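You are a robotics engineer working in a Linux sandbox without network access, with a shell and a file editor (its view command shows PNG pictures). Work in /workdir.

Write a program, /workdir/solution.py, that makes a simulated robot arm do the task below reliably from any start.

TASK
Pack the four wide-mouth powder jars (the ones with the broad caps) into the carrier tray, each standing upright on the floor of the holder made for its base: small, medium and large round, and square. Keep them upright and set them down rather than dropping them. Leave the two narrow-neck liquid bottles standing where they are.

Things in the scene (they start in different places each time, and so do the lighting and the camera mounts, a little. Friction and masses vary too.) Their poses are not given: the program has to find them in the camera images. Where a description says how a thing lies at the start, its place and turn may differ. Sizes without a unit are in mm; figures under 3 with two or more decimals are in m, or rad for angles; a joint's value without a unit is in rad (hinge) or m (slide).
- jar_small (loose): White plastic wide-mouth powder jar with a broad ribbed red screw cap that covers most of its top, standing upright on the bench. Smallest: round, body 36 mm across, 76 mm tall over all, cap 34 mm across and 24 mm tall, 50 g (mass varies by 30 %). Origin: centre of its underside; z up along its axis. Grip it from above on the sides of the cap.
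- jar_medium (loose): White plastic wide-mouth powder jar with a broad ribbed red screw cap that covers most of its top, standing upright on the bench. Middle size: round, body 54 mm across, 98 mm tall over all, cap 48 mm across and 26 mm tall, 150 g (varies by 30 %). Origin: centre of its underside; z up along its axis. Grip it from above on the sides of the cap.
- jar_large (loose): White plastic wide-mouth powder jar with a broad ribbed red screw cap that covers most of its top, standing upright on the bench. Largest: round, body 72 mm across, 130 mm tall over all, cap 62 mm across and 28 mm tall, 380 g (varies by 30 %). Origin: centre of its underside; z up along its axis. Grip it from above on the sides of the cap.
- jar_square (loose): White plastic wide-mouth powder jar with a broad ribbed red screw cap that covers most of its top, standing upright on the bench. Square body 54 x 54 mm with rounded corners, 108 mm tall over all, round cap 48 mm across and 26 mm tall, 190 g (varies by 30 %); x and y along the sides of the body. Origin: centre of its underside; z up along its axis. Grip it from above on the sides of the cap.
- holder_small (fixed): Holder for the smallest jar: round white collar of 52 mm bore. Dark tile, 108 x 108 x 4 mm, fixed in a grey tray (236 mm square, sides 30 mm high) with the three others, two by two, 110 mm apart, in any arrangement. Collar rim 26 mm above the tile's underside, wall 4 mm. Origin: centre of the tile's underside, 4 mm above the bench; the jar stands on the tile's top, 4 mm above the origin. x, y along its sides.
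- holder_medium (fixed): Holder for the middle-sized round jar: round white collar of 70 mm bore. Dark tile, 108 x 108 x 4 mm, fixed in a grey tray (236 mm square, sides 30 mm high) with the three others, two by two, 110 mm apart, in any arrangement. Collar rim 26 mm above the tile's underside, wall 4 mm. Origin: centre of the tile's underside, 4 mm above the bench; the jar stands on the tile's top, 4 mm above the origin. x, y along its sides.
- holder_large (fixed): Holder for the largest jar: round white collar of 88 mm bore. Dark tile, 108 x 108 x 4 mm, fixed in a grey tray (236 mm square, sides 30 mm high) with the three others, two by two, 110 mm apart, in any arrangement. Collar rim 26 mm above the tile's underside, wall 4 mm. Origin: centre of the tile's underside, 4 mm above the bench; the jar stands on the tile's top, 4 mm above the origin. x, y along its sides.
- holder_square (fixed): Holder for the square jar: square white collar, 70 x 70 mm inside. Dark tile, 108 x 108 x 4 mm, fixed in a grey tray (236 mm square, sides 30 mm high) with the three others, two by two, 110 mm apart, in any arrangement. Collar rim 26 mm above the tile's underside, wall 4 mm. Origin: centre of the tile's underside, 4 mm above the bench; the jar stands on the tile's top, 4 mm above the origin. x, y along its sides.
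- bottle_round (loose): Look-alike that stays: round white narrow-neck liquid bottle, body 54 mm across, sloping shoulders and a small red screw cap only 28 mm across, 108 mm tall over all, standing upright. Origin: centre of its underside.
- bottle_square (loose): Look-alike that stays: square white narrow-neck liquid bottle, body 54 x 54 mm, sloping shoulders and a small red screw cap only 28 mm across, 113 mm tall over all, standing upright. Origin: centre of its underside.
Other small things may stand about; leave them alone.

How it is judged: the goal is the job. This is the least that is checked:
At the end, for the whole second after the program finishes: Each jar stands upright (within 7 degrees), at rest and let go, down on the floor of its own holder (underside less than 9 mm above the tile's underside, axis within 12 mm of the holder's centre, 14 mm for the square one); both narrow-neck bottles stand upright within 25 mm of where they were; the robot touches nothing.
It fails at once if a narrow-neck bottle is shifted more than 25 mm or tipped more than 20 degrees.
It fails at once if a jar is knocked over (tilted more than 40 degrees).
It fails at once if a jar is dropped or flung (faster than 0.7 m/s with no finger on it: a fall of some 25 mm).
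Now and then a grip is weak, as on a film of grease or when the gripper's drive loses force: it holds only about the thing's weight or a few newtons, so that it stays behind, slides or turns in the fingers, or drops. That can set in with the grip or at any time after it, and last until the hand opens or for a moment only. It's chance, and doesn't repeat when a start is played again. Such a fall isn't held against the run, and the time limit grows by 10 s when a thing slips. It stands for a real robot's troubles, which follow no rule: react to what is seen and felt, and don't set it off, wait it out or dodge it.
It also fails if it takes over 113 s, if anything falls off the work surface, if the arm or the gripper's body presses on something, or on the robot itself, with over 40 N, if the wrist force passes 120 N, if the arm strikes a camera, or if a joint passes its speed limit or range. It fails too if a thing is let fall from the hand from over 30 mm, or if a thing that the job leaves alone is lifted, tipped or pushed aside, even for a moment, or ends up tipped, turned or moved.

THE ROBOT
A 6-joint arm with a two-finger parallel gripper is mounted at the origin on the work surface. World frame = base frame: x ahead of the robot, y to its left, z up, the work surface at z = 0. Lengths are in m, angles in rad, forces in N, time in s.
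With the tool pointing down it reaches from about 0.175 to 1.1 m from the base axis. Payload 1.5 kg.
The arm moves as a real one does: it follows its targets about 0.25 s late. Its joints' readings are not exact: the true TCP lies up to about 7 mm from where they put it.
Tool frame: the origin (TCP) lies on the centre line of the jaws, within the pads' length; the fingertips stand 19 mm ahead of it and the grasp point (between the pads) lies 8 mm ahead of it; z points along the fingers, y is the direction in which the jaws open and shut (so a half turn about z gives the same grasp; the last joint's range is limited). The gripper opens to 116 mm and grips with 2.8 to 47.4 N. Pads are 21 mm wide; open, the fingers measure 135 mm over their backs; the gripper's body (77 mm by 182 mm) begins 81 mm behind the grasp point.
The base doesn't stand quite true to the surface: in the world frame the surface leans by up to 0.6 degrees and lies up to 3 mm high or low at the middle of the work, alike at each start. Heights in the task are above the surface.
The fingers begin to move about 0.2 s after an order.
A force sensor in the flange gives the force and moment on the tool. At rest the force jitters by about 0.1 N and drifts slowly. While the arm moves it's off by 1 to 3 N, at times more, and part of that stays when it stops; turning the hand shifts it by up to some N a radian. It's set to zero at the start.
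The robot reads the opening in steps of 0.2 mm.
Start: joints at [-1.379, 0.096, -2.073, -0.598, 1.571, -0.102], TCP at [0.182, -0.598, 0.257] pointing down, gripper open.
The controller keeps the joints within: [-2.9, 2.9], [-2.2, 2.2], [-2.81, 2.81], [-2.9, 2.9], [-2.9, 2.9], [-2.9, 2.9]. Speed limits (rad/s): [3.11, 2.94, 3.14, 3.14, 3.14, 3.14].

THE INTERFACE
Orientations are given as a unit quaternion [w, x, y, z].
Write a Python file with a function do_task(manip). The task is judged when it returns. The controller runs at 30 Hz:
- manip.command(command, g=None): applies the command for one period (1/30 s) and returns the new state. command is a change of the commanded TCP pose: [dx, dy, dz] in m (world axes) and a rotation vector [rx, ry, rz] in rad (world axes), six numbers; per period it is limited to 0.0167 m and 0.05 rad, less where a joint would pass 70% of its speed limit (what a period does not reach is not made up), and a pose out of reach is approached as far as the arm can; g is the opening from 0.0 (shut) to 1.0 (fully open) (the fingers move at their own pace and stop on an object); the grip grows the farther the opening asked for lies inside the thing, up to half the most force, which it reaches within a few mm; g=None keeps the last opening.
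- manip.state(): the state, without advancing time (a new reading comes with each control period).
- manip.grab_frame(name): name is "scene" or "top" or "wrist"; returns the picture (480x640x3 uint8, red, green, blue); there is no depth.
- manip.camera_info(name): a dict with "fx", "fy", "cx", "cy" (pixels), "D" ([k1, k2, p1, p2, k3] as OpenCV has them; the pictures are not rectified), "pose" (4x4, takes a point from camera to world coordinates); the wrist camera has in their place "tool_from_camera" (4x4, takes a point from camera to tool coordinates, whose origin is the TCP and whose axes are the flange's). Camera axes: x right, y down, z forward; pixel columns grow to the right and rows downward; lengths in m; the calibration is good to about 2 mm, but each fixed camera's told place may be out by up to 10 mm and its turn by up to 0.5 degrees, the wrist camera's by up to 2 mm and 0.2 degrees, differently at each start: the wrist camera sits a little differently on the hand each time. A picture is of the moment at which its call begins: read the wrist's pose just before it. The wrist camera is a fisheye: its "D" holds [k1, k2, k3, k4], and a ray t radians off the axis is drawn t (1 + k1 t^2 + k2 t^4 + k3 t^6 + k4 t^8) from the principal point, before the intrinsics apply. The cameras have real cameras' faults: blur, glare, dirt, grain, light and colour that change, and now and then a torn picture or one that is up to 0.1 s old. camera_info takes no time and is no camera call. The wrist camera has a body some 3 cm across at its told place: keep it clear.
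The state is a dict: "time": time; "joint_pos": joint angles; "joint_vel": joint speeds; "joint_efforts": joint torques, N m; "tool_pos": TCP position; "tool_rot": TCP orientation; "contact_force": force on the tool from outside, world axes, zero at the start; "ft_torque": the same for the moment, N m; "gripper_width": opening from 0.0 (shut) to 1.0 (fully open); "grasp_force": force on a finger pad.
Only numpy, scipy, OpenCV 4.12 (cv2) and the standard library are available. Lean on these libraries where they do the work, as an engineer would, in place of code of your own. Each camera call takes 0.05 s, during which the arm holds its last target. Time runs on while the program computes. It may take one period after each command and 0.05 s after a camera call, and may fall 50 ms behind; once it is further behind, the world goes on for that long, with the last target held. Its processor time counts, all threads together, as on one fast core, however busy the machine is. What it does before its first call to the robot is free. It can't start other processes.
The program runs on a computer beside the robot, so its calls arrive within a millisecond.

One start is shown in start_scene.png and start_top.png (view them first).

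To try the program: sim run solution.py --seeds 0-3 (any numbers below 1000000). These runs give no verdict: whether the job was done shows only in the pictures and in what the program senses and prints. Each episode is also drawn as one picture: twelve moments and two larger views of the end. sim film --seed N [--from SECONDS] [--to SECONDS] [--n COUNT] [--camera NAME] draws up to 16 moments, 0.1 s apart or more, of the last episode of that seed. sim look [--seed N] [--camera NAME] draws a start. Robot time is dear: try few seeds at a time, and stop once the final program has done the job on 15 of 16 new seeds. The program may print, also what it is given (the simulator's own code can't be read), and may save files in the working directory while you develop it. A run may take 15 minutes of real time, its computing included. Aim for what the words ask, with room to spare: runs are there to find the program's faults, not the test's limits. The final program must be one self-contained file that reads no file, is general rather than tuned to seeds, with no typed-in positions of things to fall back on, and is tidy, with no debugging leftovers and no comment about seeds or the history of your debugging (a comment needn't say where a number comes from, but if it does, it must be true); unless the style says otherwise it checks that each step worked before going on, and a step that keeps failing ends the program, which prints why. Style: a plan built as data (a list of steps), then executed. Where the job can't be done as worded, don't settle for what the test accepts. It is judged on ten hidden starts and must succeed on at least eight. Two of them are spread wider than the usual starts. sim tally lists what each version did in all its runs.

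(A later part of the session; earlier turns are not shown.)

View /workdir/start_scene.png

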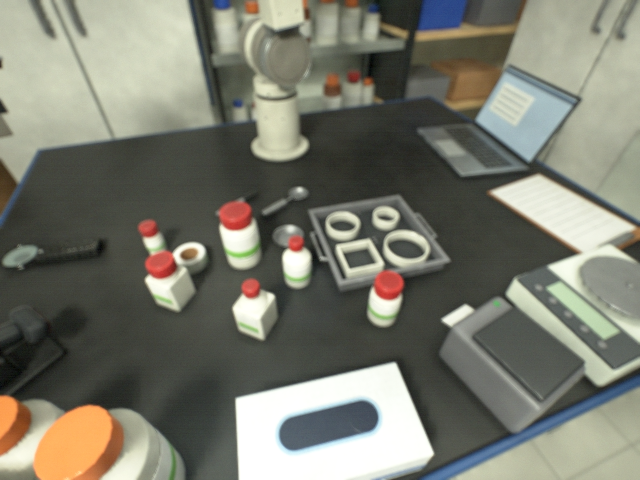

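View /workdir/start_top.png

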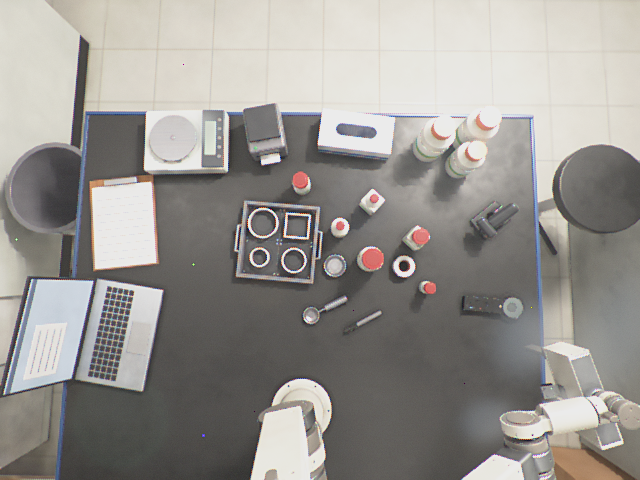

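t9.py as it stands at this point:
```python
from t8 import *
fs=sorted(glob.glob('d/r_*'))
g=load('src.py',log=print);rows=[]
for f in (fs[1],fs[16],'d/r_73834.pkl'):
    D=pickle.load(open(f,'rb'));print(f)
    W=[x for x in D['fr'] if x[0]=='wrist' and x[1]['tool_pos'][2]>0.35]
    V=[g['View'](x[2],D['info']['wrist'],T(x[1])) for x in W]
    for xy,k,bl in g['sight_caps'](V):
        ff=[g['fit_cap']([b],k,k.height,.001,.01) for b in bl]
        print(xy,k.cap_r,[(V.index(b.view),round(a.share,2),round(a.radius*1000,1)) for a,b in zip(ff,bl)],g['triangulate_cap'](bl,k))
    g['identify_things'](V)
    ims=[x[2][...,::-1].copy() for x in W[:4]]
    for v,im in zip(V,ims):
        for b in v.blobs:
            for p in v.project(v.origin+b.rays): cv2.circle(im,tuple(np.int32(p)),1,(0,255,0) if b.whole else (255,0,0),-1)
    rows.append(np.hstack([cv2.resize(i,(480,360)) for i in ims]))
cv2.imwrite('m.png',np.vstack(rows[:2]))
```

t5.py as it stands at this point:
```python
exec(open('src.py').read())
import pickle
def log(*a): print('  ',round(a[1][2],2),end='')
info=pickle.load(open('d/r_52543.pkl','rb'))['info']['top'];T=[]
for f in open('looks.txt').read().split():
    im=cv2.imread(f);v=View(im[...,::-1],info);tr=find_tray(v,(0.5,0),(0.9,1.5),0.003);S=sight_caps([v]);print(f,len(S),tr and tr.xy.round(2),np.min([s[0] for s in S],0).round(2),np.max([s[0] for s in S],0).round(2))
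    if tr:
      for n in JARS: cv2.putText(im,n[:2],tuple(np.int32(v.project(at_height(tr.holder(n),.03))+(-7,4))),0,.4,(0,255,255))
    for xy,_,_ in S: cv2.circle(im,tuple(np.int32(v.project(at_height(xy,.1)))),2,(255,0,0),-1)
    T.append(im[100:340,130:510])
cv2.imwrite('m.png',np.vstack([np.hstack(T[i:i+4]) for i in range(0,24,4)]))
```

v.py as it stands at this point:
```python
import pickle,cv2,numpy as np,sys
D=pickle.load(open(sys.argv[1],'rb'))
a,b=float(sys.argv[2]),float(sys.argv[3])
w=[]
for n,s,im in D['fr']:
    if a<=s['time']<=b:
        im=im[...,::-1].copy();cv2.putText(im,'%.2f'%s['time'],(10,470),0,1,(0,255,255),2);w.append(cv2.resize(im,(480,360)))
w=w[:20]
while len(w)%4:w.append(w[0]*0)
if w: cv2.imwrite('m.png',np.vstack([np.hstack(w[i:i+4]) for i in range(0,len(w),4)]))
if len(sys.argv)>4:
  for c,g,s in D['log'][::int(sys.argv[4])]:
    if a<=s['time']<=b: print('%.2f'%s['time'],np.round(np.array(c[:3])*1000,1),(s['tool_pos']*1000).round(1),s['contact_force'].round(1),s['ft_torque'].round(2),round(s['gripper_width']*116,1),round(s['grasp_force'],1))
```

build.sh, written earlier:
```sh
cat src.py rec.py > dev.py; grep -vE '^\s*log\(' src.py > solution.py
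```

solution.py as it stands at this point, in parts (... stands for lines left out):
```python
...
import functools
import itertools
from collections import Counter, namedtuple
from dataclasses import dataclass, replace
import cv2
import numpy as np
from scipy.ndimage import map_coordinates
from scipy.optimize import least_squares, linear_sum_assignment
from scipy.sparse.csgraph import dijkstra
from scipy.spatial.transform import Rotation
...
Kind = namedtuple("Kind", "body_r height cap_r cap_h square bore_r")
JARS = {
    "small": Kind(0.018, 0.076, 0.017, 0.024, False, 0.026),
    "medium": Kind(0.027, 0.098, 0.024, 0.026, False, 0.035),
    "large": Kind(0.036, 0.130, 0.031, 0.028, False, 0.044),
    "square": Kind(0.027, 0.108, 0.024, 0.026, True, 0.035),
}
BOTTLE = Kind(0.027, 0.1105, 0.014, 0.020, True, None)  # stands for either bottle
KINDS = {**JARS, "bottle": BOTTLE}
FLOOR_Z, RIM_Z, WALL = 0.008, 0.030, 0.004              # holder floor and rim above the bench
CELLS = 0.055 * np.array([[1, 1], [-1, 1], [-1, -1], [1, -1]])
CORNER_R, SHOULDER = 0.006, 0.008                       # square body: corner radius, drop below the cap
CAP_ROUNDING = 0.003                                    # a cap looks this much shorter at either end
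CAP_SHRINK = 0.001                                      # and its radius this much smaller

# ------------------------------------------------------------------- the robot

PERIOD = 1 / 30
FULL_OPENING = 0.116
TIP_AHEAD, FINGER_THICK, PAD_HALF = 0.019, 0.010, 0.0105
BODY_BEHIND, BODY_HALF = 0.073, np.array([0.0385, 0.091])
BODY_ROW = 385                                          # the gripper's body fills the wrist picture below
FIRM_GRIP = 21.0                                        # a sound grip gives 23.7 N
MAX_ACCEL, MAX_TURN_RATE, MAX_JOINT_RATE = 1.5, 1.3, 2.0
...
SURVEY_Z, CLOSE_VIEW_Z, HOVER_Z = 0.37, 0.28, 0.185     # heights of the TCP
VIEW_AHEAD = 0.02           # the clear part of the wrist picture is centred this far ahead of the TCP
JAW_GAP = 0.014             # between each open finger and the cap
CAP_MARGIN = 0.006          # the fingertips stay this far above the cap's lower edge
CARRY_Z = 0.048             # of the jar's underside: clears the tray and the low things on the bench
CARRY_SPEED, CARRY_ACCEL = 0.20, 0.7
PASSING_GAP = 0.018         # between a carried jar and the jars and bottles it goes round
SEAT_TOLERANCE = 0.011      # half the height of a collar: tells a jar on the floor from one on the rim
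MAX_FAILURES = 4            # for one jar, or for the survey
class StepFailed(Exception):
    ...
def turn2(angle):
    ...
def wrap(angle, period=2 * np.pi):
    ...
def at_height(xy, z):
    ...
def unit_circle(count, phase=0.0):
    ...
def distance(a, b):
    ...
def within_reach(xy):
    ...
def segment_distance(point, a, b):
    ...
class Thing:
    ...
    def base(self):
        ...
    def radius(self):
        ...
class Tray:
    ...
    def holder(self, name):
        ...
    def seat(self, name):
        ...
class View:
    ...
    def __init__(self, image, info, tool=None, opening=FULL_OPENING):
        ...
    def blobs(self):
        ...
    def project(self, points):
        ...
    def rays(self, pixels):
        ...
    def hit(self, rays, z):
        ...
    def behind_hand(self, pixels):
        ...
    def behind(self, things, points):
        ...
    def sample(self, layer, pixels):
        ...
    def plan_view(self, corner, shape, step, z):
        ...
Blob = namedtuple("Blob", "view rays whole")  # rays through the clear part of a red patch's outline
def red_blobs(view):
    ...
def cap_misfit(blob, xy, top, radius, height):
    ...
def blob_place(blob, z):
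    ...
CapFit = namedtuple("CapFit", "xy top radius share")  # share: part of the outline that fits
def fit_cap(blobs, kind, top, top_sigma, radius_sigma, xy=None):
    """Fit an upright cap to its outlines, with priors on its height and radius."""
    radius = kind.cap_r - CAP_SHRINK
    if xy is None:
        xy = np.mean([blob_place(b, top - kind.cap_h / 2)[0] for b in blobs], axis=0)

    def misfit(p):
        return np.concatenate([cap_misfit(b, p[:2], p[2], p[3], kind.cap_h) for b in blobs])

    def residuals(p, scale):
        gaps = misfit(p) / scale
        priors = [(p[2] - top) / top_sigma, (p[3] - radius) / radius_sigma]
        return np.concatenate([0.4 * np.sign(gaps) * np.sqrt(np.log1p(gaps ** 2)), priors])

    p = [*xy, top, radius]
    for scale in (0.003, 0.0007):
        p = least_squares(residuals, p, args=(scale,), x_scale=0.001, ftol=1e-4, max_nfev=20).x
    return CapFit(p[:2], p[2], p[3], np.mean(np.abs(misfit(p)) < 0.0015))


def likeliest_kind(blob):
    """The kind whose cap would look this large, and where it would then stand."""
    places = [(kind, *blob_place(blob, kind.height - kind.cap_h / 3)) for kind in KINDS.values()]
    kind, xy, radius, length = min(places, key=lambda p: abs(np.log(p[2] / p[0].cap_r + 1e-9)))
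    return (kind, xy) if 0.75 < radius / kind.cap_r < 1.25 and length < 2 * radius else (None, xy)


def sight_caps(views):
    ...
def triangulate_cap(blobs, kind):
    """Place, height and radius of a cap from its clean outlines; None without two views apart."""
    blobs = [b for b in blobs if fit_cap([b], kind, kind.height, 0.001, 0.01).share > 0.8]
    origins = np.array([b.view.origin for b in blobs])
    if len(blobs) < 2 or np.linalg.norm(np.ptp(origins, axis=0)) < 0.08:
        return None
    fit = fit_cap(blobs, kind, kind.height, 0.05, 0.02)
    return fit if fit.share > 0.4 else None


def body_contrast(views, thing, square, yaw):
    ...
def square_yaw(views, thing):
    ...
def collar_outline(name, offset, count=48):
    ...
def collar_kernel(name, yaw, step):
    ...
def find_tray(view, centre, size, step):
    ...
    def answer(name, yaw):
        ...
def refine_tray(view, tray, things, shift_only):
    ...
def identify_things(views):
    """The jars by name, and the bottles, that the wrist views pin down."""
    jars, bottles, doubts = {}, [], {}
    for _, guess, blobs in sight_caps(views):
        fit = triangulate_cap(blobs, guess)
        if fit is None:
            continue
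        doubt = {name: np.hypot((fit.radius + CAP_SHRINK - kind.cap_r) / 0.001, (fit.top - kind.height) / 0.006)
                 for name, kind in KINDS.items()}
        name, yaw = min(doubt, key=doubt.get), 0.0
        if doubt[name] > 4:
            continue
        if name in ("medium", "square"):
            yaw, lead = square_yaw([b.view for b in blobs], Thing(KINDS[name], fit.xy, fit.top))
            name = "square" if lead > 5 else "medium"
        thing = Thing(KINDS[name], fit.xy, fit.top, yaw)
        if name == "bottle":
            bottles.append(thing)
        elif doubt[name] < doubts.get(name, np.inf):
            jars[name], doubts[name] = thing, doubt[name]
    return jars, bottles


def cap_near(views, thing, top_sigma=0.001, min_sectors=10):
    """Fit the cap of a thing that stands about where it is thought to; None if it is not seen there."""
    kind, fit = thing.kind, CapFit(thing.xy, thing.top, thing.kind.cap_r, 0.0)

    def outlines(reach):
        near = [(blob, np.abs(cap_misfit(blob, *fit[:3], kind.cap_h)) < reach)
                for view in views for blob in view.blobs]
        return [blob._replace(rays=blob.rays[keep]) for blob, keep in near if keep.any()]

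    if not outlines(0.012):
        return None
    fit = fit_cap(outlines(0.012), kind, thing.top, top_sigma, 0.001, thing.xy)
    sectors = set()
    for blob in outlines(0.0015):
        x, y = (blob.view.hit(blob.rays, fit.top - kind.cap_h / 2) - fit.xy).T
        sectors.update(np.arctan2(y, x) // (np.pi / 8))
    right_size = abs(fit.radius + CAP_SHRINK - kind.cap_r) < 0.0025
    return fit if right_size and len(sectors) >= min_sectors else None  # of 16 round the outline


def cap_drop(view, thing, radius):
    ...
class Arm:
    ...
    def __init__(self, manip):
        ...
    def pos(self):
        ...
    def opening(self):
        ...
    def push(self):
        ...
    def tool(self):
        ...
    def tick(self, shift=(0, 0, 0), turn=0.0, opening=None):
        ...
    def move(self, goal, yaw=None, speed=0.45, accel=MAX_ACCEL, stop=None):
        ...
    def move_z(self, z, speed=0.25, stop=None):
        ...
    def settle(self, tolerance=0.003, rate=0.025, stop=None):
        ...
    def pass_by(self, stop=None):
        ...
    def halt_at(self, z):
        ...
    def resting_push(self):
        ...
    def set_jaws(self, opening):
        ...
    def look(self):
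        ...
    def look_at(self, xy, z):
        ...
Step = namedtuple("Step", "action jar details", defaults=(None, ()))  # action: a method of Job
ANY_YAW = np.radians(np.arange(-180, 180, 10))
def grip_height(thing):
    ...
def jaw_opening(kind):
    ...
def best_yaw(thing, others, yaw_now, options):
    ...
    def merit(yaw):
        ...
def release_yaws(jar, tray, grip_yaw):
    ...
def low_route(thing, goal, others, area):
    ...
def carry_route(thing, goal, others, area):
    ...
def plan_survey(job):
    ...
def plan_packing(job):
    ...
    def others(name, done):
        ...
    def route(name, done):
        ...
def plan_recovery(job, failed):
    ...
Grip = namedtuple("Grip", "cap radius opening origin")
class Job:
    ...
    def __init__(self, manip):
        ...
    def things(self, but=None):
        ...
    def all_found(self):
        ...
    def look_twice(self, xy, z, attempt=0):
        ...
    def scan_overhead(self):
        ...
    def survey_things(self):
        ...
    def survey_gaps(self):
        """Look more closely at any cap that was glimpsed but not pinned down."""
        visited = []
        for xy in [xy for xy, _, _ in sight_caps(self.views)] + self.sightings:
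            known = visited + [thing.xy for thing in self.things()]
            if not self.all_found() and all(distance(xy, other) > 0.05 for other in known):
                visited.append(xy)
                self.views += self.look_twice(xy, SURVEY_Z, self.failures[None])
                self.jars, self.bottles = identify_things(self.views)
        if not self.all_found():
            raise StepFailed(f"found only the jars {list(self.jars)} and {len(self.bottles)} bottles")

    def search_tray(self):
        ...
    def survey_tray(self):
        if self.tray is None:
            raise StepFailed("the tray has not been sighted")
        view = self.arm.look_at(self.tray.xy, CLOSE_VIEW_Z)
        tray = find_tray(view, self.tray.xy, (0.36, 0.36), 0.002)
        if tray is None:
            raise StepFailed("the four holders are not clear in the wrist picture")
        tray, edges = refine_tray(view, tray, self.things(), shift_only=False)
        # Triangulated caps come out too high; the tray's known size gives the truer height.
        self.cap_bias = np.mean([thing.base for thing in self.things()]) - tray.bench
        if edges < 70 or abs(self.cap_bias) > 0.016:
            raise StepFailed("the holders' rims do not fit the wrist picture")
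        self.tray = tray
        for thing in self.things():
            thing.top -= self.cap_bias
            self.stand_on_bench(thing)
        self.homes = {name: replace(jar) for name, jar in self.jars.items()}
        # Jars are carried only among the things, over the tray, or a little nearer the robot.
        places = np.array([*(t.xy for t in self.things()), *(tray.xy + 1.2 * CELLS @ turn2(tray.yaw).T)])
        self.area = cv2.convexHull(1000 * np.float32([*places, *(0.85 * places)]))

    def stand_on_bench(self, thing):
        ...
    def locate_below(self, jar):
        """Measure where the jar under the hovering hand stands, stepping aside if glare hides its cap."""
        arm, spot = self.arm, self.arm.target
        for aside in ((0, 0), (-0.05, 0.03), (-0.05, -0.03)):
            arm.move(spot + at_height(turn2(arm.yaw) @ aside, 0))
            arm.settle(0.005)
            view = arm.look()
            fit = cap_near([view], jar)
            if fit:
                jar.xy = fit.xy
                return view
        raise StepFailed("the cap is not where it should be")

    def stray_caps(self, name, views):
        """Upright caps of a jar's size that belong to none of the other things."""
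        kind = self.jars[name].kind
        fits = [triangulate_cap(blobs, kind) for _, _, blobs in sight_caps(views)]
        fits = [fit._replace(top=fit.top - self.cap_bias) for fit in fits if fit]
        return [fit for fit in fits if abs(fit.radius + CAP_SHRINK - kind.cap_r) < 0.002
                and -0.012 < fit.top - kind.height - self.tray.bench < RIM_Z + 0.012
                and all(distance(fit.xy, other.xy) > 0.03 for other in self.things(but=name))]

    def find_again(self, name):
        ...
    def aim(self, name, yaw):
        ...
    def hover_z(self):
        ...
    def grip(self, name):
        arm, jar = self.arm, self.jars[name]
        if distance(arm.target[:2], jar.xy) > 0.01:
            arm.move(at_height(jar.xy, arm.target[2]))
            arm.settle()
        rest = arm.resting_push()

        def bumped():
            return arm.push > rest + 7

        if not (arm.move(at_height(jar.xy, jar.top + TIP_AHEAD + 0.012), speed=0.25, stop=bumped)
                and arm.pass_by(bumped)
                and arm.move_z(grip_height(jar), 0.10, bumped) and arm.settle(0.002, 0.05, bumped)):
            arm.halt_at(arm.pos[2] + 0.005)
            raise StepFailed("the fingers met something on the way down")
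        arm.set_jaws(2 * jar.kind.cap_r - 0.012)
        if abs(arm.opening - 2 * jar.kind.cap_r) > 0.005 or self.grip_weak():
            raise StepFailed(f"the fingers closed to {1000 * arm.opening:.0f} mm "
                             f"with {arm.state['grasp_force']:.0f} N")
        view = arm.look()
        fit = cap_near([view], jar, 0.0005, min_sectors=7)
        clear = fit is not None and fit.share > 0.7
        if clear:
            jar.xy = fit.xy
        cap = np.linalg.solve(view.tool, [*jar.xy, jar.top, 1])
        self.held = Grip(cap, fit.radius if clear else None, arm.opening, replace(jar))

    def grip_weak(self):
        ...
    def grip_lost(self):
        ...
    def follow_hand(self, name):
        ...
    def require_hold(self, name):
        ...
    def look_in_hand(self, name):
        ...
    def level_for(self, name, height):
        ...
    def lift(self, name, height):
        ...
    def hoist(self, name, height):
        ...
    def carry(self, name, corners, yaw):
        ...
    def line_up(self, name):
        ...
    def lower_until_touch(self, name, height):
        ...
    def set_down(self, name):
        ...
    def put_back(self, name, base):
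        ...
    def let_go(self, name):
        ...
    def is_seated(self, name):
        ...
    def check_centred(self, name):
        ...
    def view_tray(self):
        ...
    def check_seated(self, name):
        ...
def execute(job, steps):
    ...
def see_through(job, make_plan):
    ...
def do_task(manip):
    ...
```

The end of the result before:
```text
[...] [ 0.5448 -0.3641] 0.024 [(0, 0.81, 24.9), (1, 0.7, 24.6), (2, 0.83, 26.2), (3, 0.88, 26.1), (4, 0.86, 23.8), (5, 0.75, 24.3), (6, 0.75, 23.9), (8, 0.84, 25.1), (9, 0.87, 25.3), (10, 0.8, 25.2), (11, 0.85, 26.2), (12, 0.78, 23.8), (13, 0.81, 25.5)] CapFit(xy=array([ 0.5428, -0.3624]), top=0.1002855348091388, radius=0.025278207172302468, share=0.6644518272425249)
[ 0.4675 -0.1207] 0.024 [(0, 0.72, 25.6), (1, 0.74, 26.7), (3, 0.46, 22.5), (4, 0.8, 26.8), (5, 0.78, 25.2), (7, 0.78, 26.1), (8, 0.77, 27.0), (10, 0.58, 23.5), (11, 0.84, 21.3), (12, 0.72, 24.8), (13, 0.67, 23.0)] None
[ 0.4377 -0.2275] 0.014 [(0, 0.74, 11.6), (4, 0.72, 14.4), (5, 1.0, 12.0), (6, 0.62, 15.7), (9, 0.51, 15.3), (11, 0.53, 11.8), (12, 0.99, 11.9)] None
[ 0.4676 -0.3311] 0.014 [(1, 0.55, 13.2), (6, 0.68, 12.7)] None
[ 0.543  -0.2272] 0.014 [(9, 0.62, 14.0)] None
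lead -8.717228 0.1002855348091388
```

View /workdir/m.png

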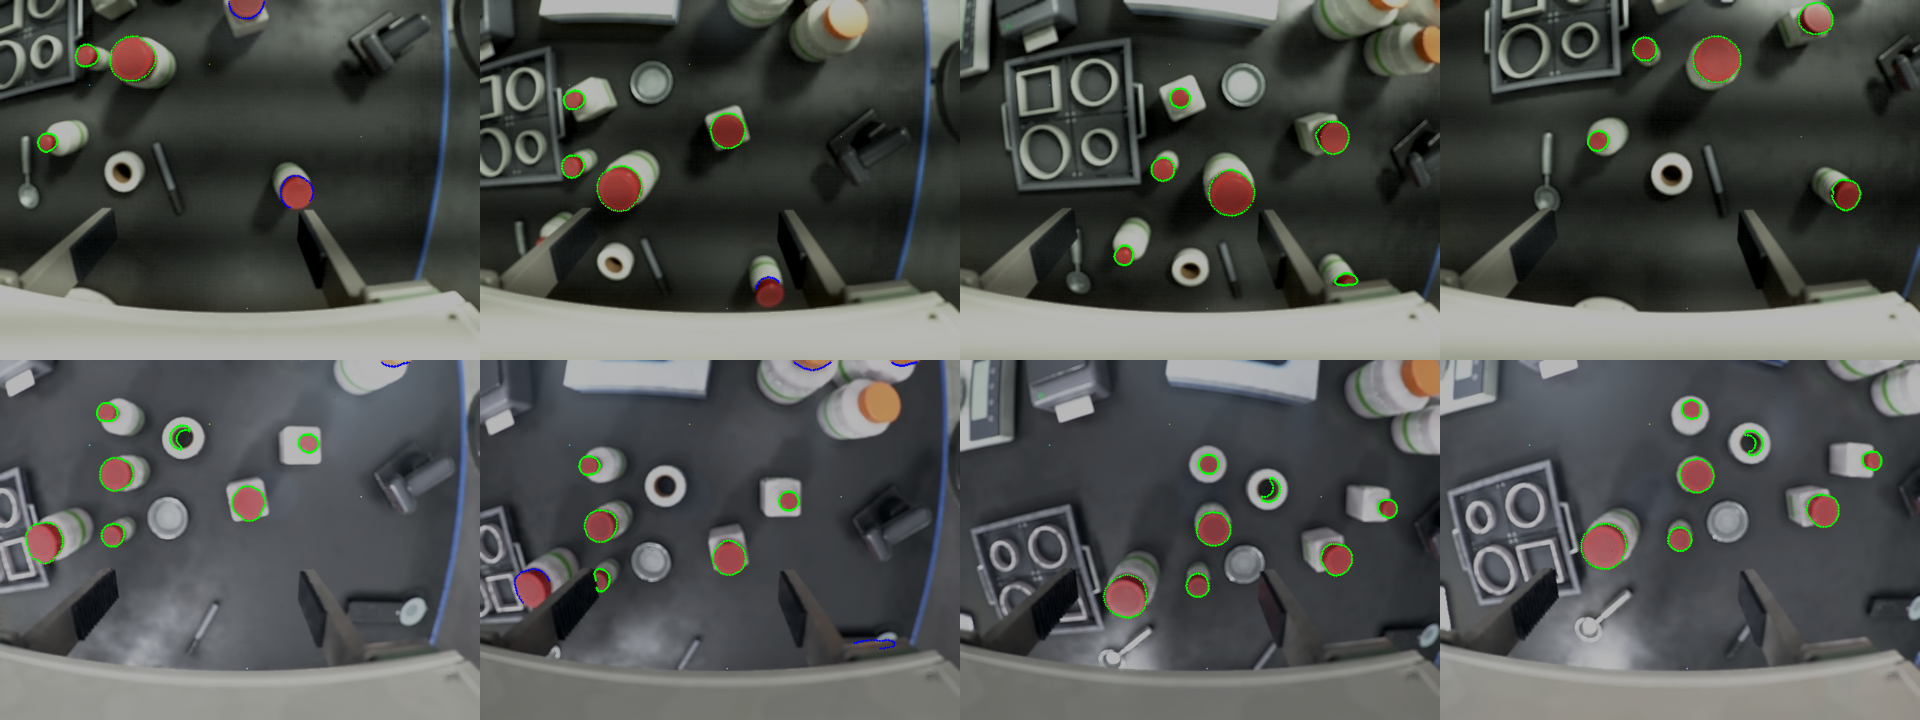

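```bash
cd /workdir; python3 - <<'E'
s=open('src.py').read()
def rep(x,y):
    global s
    assert s.count(x)==1,(s.count(x),x)
    s=s.replace(x,y)
rep("\nHUE=15;LOW=0.5\n","")
rep("(HUE if view.fisheye else 0):","(15 if view.fisheye else 0):  # overexposure turns red to peach")
rep("LOW * typical","typical / 2")
rep("CAP_SHRINK = 0.001                                      # and its radius this much smaller\n",
"CAP_SHRINK = 0.001                                      # and its radius this much smaller\nOUTLINE_ERROR, RADIUS_ERROR = 0.002, 0.0035             # what blur and glare can do to a cap's outline\n")
rep("np.abs(misfit(p)) < 0.0015","np.abs(misfit(p)) < OUTLINE_ERROR")
rep("outlines(0.0015)","outlines(OUTLINE_ERROR)")
rep("kind.cap_r) < 0.0025","kind.cap_r) < RADIUS_ERROR")
rep("kind.cap_r) < 0.002\n","kind.cap_r) < RADIUS_ERROR\n")
rep(".share > 0.8]",".share > 0.75]")
rep("fit.share > 0.7\n","fit.share > 0.75\n")
rep("0.75 < radius / kind.cap_r < 1.25","0.7 < radius / kind.cap_r < 1.25")
rep("abs(self.cap_bias) > 0.016","abs(self.cap_bias) > 0.02")
i=s.index("    jars, bottles, doubts = {}, [], {}"); j=s.index("def cap_near")
s=s[:i]+'''    found = {name: [] for name in KINDS}
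    for _, guess, blobs in sight_caps(views):
        fit = triangulate_cap(blobs, guess)
        if fit:
            doubt = {name: np.hypot((fit.radius + CAP_SHRINK - kind.cap_r) / 0.0013, (fit.top - kind.height) / 0.006)
                     for name, kind in KINDS.items()}
            name = min(doubt, key=doubt.get)
            if doubt[name] < 3.5:
                found[name].append((doubt[name], Thing(KINDS[name], fit.xy, fit.top), [b.view for b in blobs]))

    def likeliest(entries, count):
        return [entry[1:] for entry in sorted(entries, key=lambda entry: entry[0])[:count]]

    jars = {name: thing for name in ("small", "large") for thing, _ in likeliest(found[name], 1)}
    # The medium and the square jar have the same cap: their bodies tell them apart.
    twins = [(thing, *square_yaw(seen_in, thing)) for thing, seen_in in likeliest(found["medium"] + found["square"], 2)]
    twins.sort(key=lambda twin: twin[2])
    log('twins', [(round(t[2]), round(t[0].top, 3)) for t in twins])
    if len(twins) == 2 and twins[1][2] - twins[0][2] > 4:
        names = ["medium", "square"]
    else:
        names = ["square" if lead > 5 else "medium" for _, _, lead in twins]
    for name, (thing, yaw, _) in zip(names, twins):
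        jars[name] = replace(thing, kind=JARS[name], yaw=yaw)
    return jars, [thing for _, thing, _ in found["bottle"]]


'''+s[j:]
rep('''        visited = []
        for xy in [xy for xy, _, _ in sight_caps(self.views)] + self.sightings:
''','''        visited, middle = [], np.median(self.sightings, axis=0)
        overhead = sorted(self.sightings, key=lambda xy: distance(xy, middle))
        for xy in overhead + [xy for xy, _, _ in sight_caps(self.views)]:
''')
rep("((0, 0), (-0.05, 0.03), (-0.05, -0.03))","((0, 0), (-0.06, 0.03), (-0.09, -0.04))")
open('src.py','w').write(s)
E
sh build.sh; sed -i "s/,('low1'.*LOW=.3))\]/]/" t8.py; python3 t8.py; python3 t9.py | tail -10; python3 t5.py | awk '{printf "%s ",$3}'; sim run dev.py --seeds 506 > o8.txt; cut -c1-170 o8.txt;  python3 v.py d/r_73834.pkl 6 60
```

View /workdir/m.png

```text
old 21:6/6 17:6/6 18:6/6 27:5/6 21:6/6 21:5/6 18:6/6 19:3/6 20:6/6 23:6/6 23:6/6 24:5/6 26:5/6 17:6/6 18:6/6 16:1/2 22:6/6 23:6/6 21:6/6 24:5/6 [-0.0006  0.002 ] [0.0005 0.0024]
{'small': (array([ 0.5869, -0.0015]), 0.079, 0.0), 'large': (array([ 0.6418, -0.2839]), 0.135, 0.0), 'medium': (array([ 0.5433, -0.3625]), 0.1, -0.32), 'square': (array([ 0.4679, -0.1262]), 0.112, 0.67)} [array([ 0.5908, -0.0794]), array([ 0.4394, -0.2265])]
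new 24:6/6 17:5/5 18:6/6 29:6/6 21:6/6 22:6/6 18:6/6 27:5/6 21:6/6 23:6/6 24:6/6 24:5/6 27:5/6 21:6/6 22:6/6 52:5/6 22:6/6 25:6/6 21:6/6 27:6/6 [-0.0007  0.0018] [0.0006 0.0024]
d/r_73834.pkl
[ 0.6461 -0.2821] 0.031 [(0, 0.92, 29.9), (1, 0.93, 29.2), (2, 0.81, 32.6), (3, 0.85, 32.5), (6, 0.93, 30.9), (7, 0.9, 31.2), (8, 0.89, 30.9), (9, 1.0, 30.0), (11, 0.88, 32.4)] CapFit(xy=array([ 0.6418, -0.2839]), top=0.13538642426222794, radius=0.030722839125097757, share=0.644524236983842)
[ 0.5912 -0.0813] 0.014 [(0, 0.99, 13.4), (1, 0.82, 13.6), (2, 1.0, 11.7), (3, 1.0, 11.1), (5, 0.83, 13.2), (6, 0.75, 15.1), (7, 0.87, 13.6), (9, 0.83, 13.4), (10, 0.96, 12.4), (11, 1.0, 11.4), (12, 0.88, 14.4), (13, 1.0, 12.6)] CapFit(xy=array([ 0.5908, -0.0794]), top=0.11107511130145004, radius=0.012916637558046486, share=0.7496823379923762)
[ 0.5868 -0.0014] 0.017 [(0, 0.99, 18.5), (1, 0.96, 19.1), (2, 0.86, 18.5), (3, 0.83, 17.3), (5, 1.0, 18.0), (6, 0.95, 18.9), (7, 1.0, 18.3), (9, 0.94, 19.1), (10, 0.9, 17.5), (11, 0.88, 17.0), (12, 0.94, 18.0), (13, 1.0, 17.6)] CapFit(xy=array([ 0.5869, -0.0015]), top=0.07886077764435313, radius=0.01809856512625368, share=0.9305724725943971)
[ 0.5448 -0.3641] 0.024 [(0, 0.87, 24.9), (1, 0.81, 24.6), (2, 0.89, 26.2), (3, 0.91, 26.1), (4, 0.9, 23.8), (5, 0.82, 24.3), (6, 0.77, 23.9), (8, 0.87, 25.1), (9, 0.88, 25.3), (10, 0.87, 25.2), (11, 0.89, 26.2), (12, 0.84, 23.8), (13, 0.88, 25.5)] CapFit(xy=array([ 0.5433, -0.3625]), top=0.10003288534189313, radius=0.025254065823821, share=0.7080459770114943)
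[ 0.4675 -0.1207] 0.024 [(0, 0.79, 25.6), (1, 0.79, 26.7), (3, 0.53, 22.5), (4, 0.85, 26.8), (5, 0.85, 25.2), (7, 0.92, 26.1), (8, 0.82, 27.0), (10, 0.7, 23.5), (11, 0.92, 21.3), (12, 0.79, 24.8), (13, 0.73, 23.0)] CapFit(xy=array([ 0.4679, -0.1262]), top=0.11229290063783212, radius=0.0249614543243204, share=0.7293666026871402)
[ 0.4377 -0.2275] 0.014 [(0, 0.75, 11.6), (4, 0.82, 14.4), (5, 1.0, 12.0), (6, 0.72, 15.7), (9, 0.62, 15.3), (11, 0.55, 11.8), (12, 1.0, 11.9)] CapFit(xy=array([ 0.4394, -0.2265]), top=0.10674600197748767, radius=0.012049126317216453, share=0.842911877394636)
[ 0.4676 -0.3311] 0.014 [(1, 0.59, 13.2), (6, 0.69, 12.7)] None
[ 0.543  -0.2272] 0.014 [(9, 0.63, 14.0)] None
twins [(-9, 0.1), (17, 0.112)]
[0.49 [0.5 [0.5 [0.57 [0.5 [0.53 [0.54 [0.58 [0.45 [0.53 [0.44 [0.58 [0.54 [0.58 [0.59 [0.46 [0.53 [0.54 [0.67 [0.53 [0.58 [0.52 [0.55 [0.5 seed 506: ran (74.98 s, 1.38 s of it while the program computed)
  peaks (forces smoothed over 0.04 s; joint_speed as a share of its limit): {'wrist_N': 14.13, 'joint_speed': 0.46}
  printed:
    >> scan_overhead None () 0.0
    find (0.9178008, Tray(xy=array([0.4505, 0.2715]), yaw=-0.10471975511965978, names=('medium', 'small', 'large', 'square'), bench=0.0), 0.450684)
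    >> survey_things None () 0.0
    twins [(-9, 0.098), (13, 0.111)]
    >> survey_gaps None () 5.83
    twins [(-8, 0.1), (16, 0.108)]
    twins [(-9, 0.101), (18, 0.11)]
    [('small', array([ 0.587 , -0.0017]), 0.0786), ('large', array([ 0.6416, -0.2825]), 0.1405), ('medium', array([ 0.5432, -0.3622]), 0.101), ('square', array([ 0.4673, 
    >> survey_tray None () 11.63
    find (1.0159143, Tray(xy=array([0.4535, 0.2645]), yaw=-0.10471975511965978, names=('medium', 'small', 'large', 'square'), bench=0.0), 0.49521387)
    bias 0.007234795676359233 Tray(xy=array([0.453 , 0.2651]), yaw=-0.10126308835280014, names=('medium', 'small', 'large', 'square'), bench=-0.0047779059179268515) 133
    >> aim square (0.5235987755982988,) 14.31
    sectors 13 CapFit(xy=array([ 0.465 , -0.1234]), top=0.10318317080277443, radius=0.023241419923004242, share=0.7272727272727273)
    yaw 0.6636067033799568 0.6722094526523591 12.430532
    >> grip square () 16.46
    sectors 6 CapFit(xy=array([ 0.4653, -0.125 ]), top=0.10313622746133312, radius=0.022832675305778823, share=0.65)
    inhand None
    >> lift square (0.048,) 18.88
    >> carry square (array([[0.5022, 0.2048]]), -0.24127101613445812) 19.82
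    >> line_up square () 22.38
    tray [0.0003 0.0009] 69
    >> set_down square () 23.06
    touch -0.00018741908738048596 10.302509264076608
    >> let_go square () 24.89
    >> check_centred square () 26.38
    sectors 16 CapFit(xy=array([0.5015, 0.2062]), top=0.11125801021705331, radius=0.0231509191822123, share=0.9375)
    seat square [-0.0006  0.0014] 0.0
    >> aim medium (-0.17453292519943295,) 26.68
    sectors 11 CapFit(xy=array([ 0.5436, -0.3608]), top=0.09346762404071123, radius=0.023763612916874507, share=0.7551020408163265)
    >> grip medium () 29.06
    sectors 10 CapFit(xy=array([ 0.542 , -0.3609]), top=0.09341879413253298, radius=0.02389725615262086, share=0.5625)
    inhand [-0.0016 -0.0004]
    >> lift medium (0.048,) 31.64
    >> carry medium (array([[ 0.5355, -0.2263],
           [ 0.4063,  0.2048],
           [ 0.4191,  0.2527],
           [ 0.4542,  0.2878],
           [ 0.5133,  0.3142]]), -0.6981317007977318) 32.52
    >> line_up medium () 39.31
    tray [-0.0012  0.0002] 115
    >> set_down medium () 39.76
    touch 0.003795200102288676 3.38974365221968
    >> let_go medium () 41.33
    >> check_centred medium () 42.84
    sectors 16 CapFit(xy=array([0.5101, 0.3159]), top=0.10129666025876516, radius=0.023632366056321876, share=1.0)
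    seat medium [-0.0032  0.0017] 0.0
    >> aim small (-1.3962634015954636,) 43.11
    sectors 16 CapFit(xy=array([ 0.5828, -0.0003]), top=0.07135647519912067, radius=0.01731370001610541, share=0.96875)
    >> grip small () 44.76
    sectors 9 CapFit(xy=array([ 0.5829, -0.0006]), top=0.07129269817895283, radius=0.017025010730000834, share=1.0)
    inhand [0.0003 0.0001]
    >> lift small (0.048,) 47.27
    drop -1.214306433183765e-17 23.095761783945296
    >> carry small (array([[0.4256, 0.1606],
           [0.4137, 0.2048],
           [0.4039, 0.3253]]), -1.2217304763960306) 48.16
    >> line_up small () 51.71
    drop -0.0010000000000000113 21.871502365440968
    tray [-0.0019 -0.001 ] 129
    >> set_down small () 52.89
    touch -0.001453761689134983 5.727313472353028
    drop -0.0020000000000000104 22.095376088234374
    >> let_go small () 54.79
    >> check_centred small () 56.44
    sectors 16 CapFit(xy=array([0.403 , 0.3246]), top=0.07925285293536886, radius=0.016368476716742436, share=0.9682539682539683)
    seat small [-0.0008 -0.0007] 0.0
    >> aim large (-1.2217304763960306,) 56.74
    sectors 16 CapFit(xy=array([ 0.6396, -0.2825]), top=0.12765472717716186, radius=0.030140930125983338, share=0.9523809523809523)
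    >> grip large () 59.42
    sectors 11 CapFit(xy=array([ 0.6397, -0.2827]), top=0.1276461118444714, radius=0.030417875321322264, share=1.0)
    inhand [0.0003 0.0001]
    >> lift large (0.048,) 61.64
    drop -1.214306433183765e-17 24.247422638595896
    >> carry large (array([[ 0.5014, -0.1307],
           [ 0.3927,  0.2159]]), -0.8726646259971648) 62.49
    >> line_up large () 66.88
    drop 0.004999999999999982 17.117121891226756
    tray [-0.0011 -0.0004] 79
    >> set_down large () 67.39
    touch 0.000673773988025983 5.723158646957535
    drop -1.214306433183765e-17 17.699550671678757
    >> let_go large () 69.03
    >> check_centred large () 70.34
    sectors 16 CapFit(xy=array([0.3929, 0.2165]), top=0.1332155707369224, radius=0.029916978533901316, share=0.9838709677419355)
    seat large [0.0002 0.0006] 0.0
    >> view_tray None () 70.67
    >> check_seated small () 73.51
    sectors 16 CapFit(xy=array([0.4051, 0.3235]), top=0.08597754541432912, radius=0.016264133712264255, share=1.0)
    seat small [ 0.0013 -0.0018] -0.0004793443441032663
    >> check_seated medium () 73.51
    sectors 16 CapFit(xy=array([0.5124, 0.3151]), top=0.10444323484537409, radius=0.02312485469728195, share=1.0)
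    seat medium [-0.0009  0.0009] -0.004013654913058301
    >> check_seated large () 73.51
    sectors 16 CapFit(xy=array([0.3948, 0.2156]), top=0.13842307498605008, radius=0.0302243148454144, share=0.8611111111111112)
    seat large [ 0.002  -0.0003] -0.002033814772382292
    >> check_seated square () 73.51
    sectors 16 CapFit(xy=array([0.5039, 0.2048]), top=0.12063563439411876, radius=0.02238381974923324, share=0.859375)
    seat square [0.0017 0.    ] 0.002178744635686375
    All four jars stand in their holders.
    saved d/r_73834.pkl t 73.5583
seed 506 drawn, picture: /workdir/pics/film_44_506.png
1 run
```

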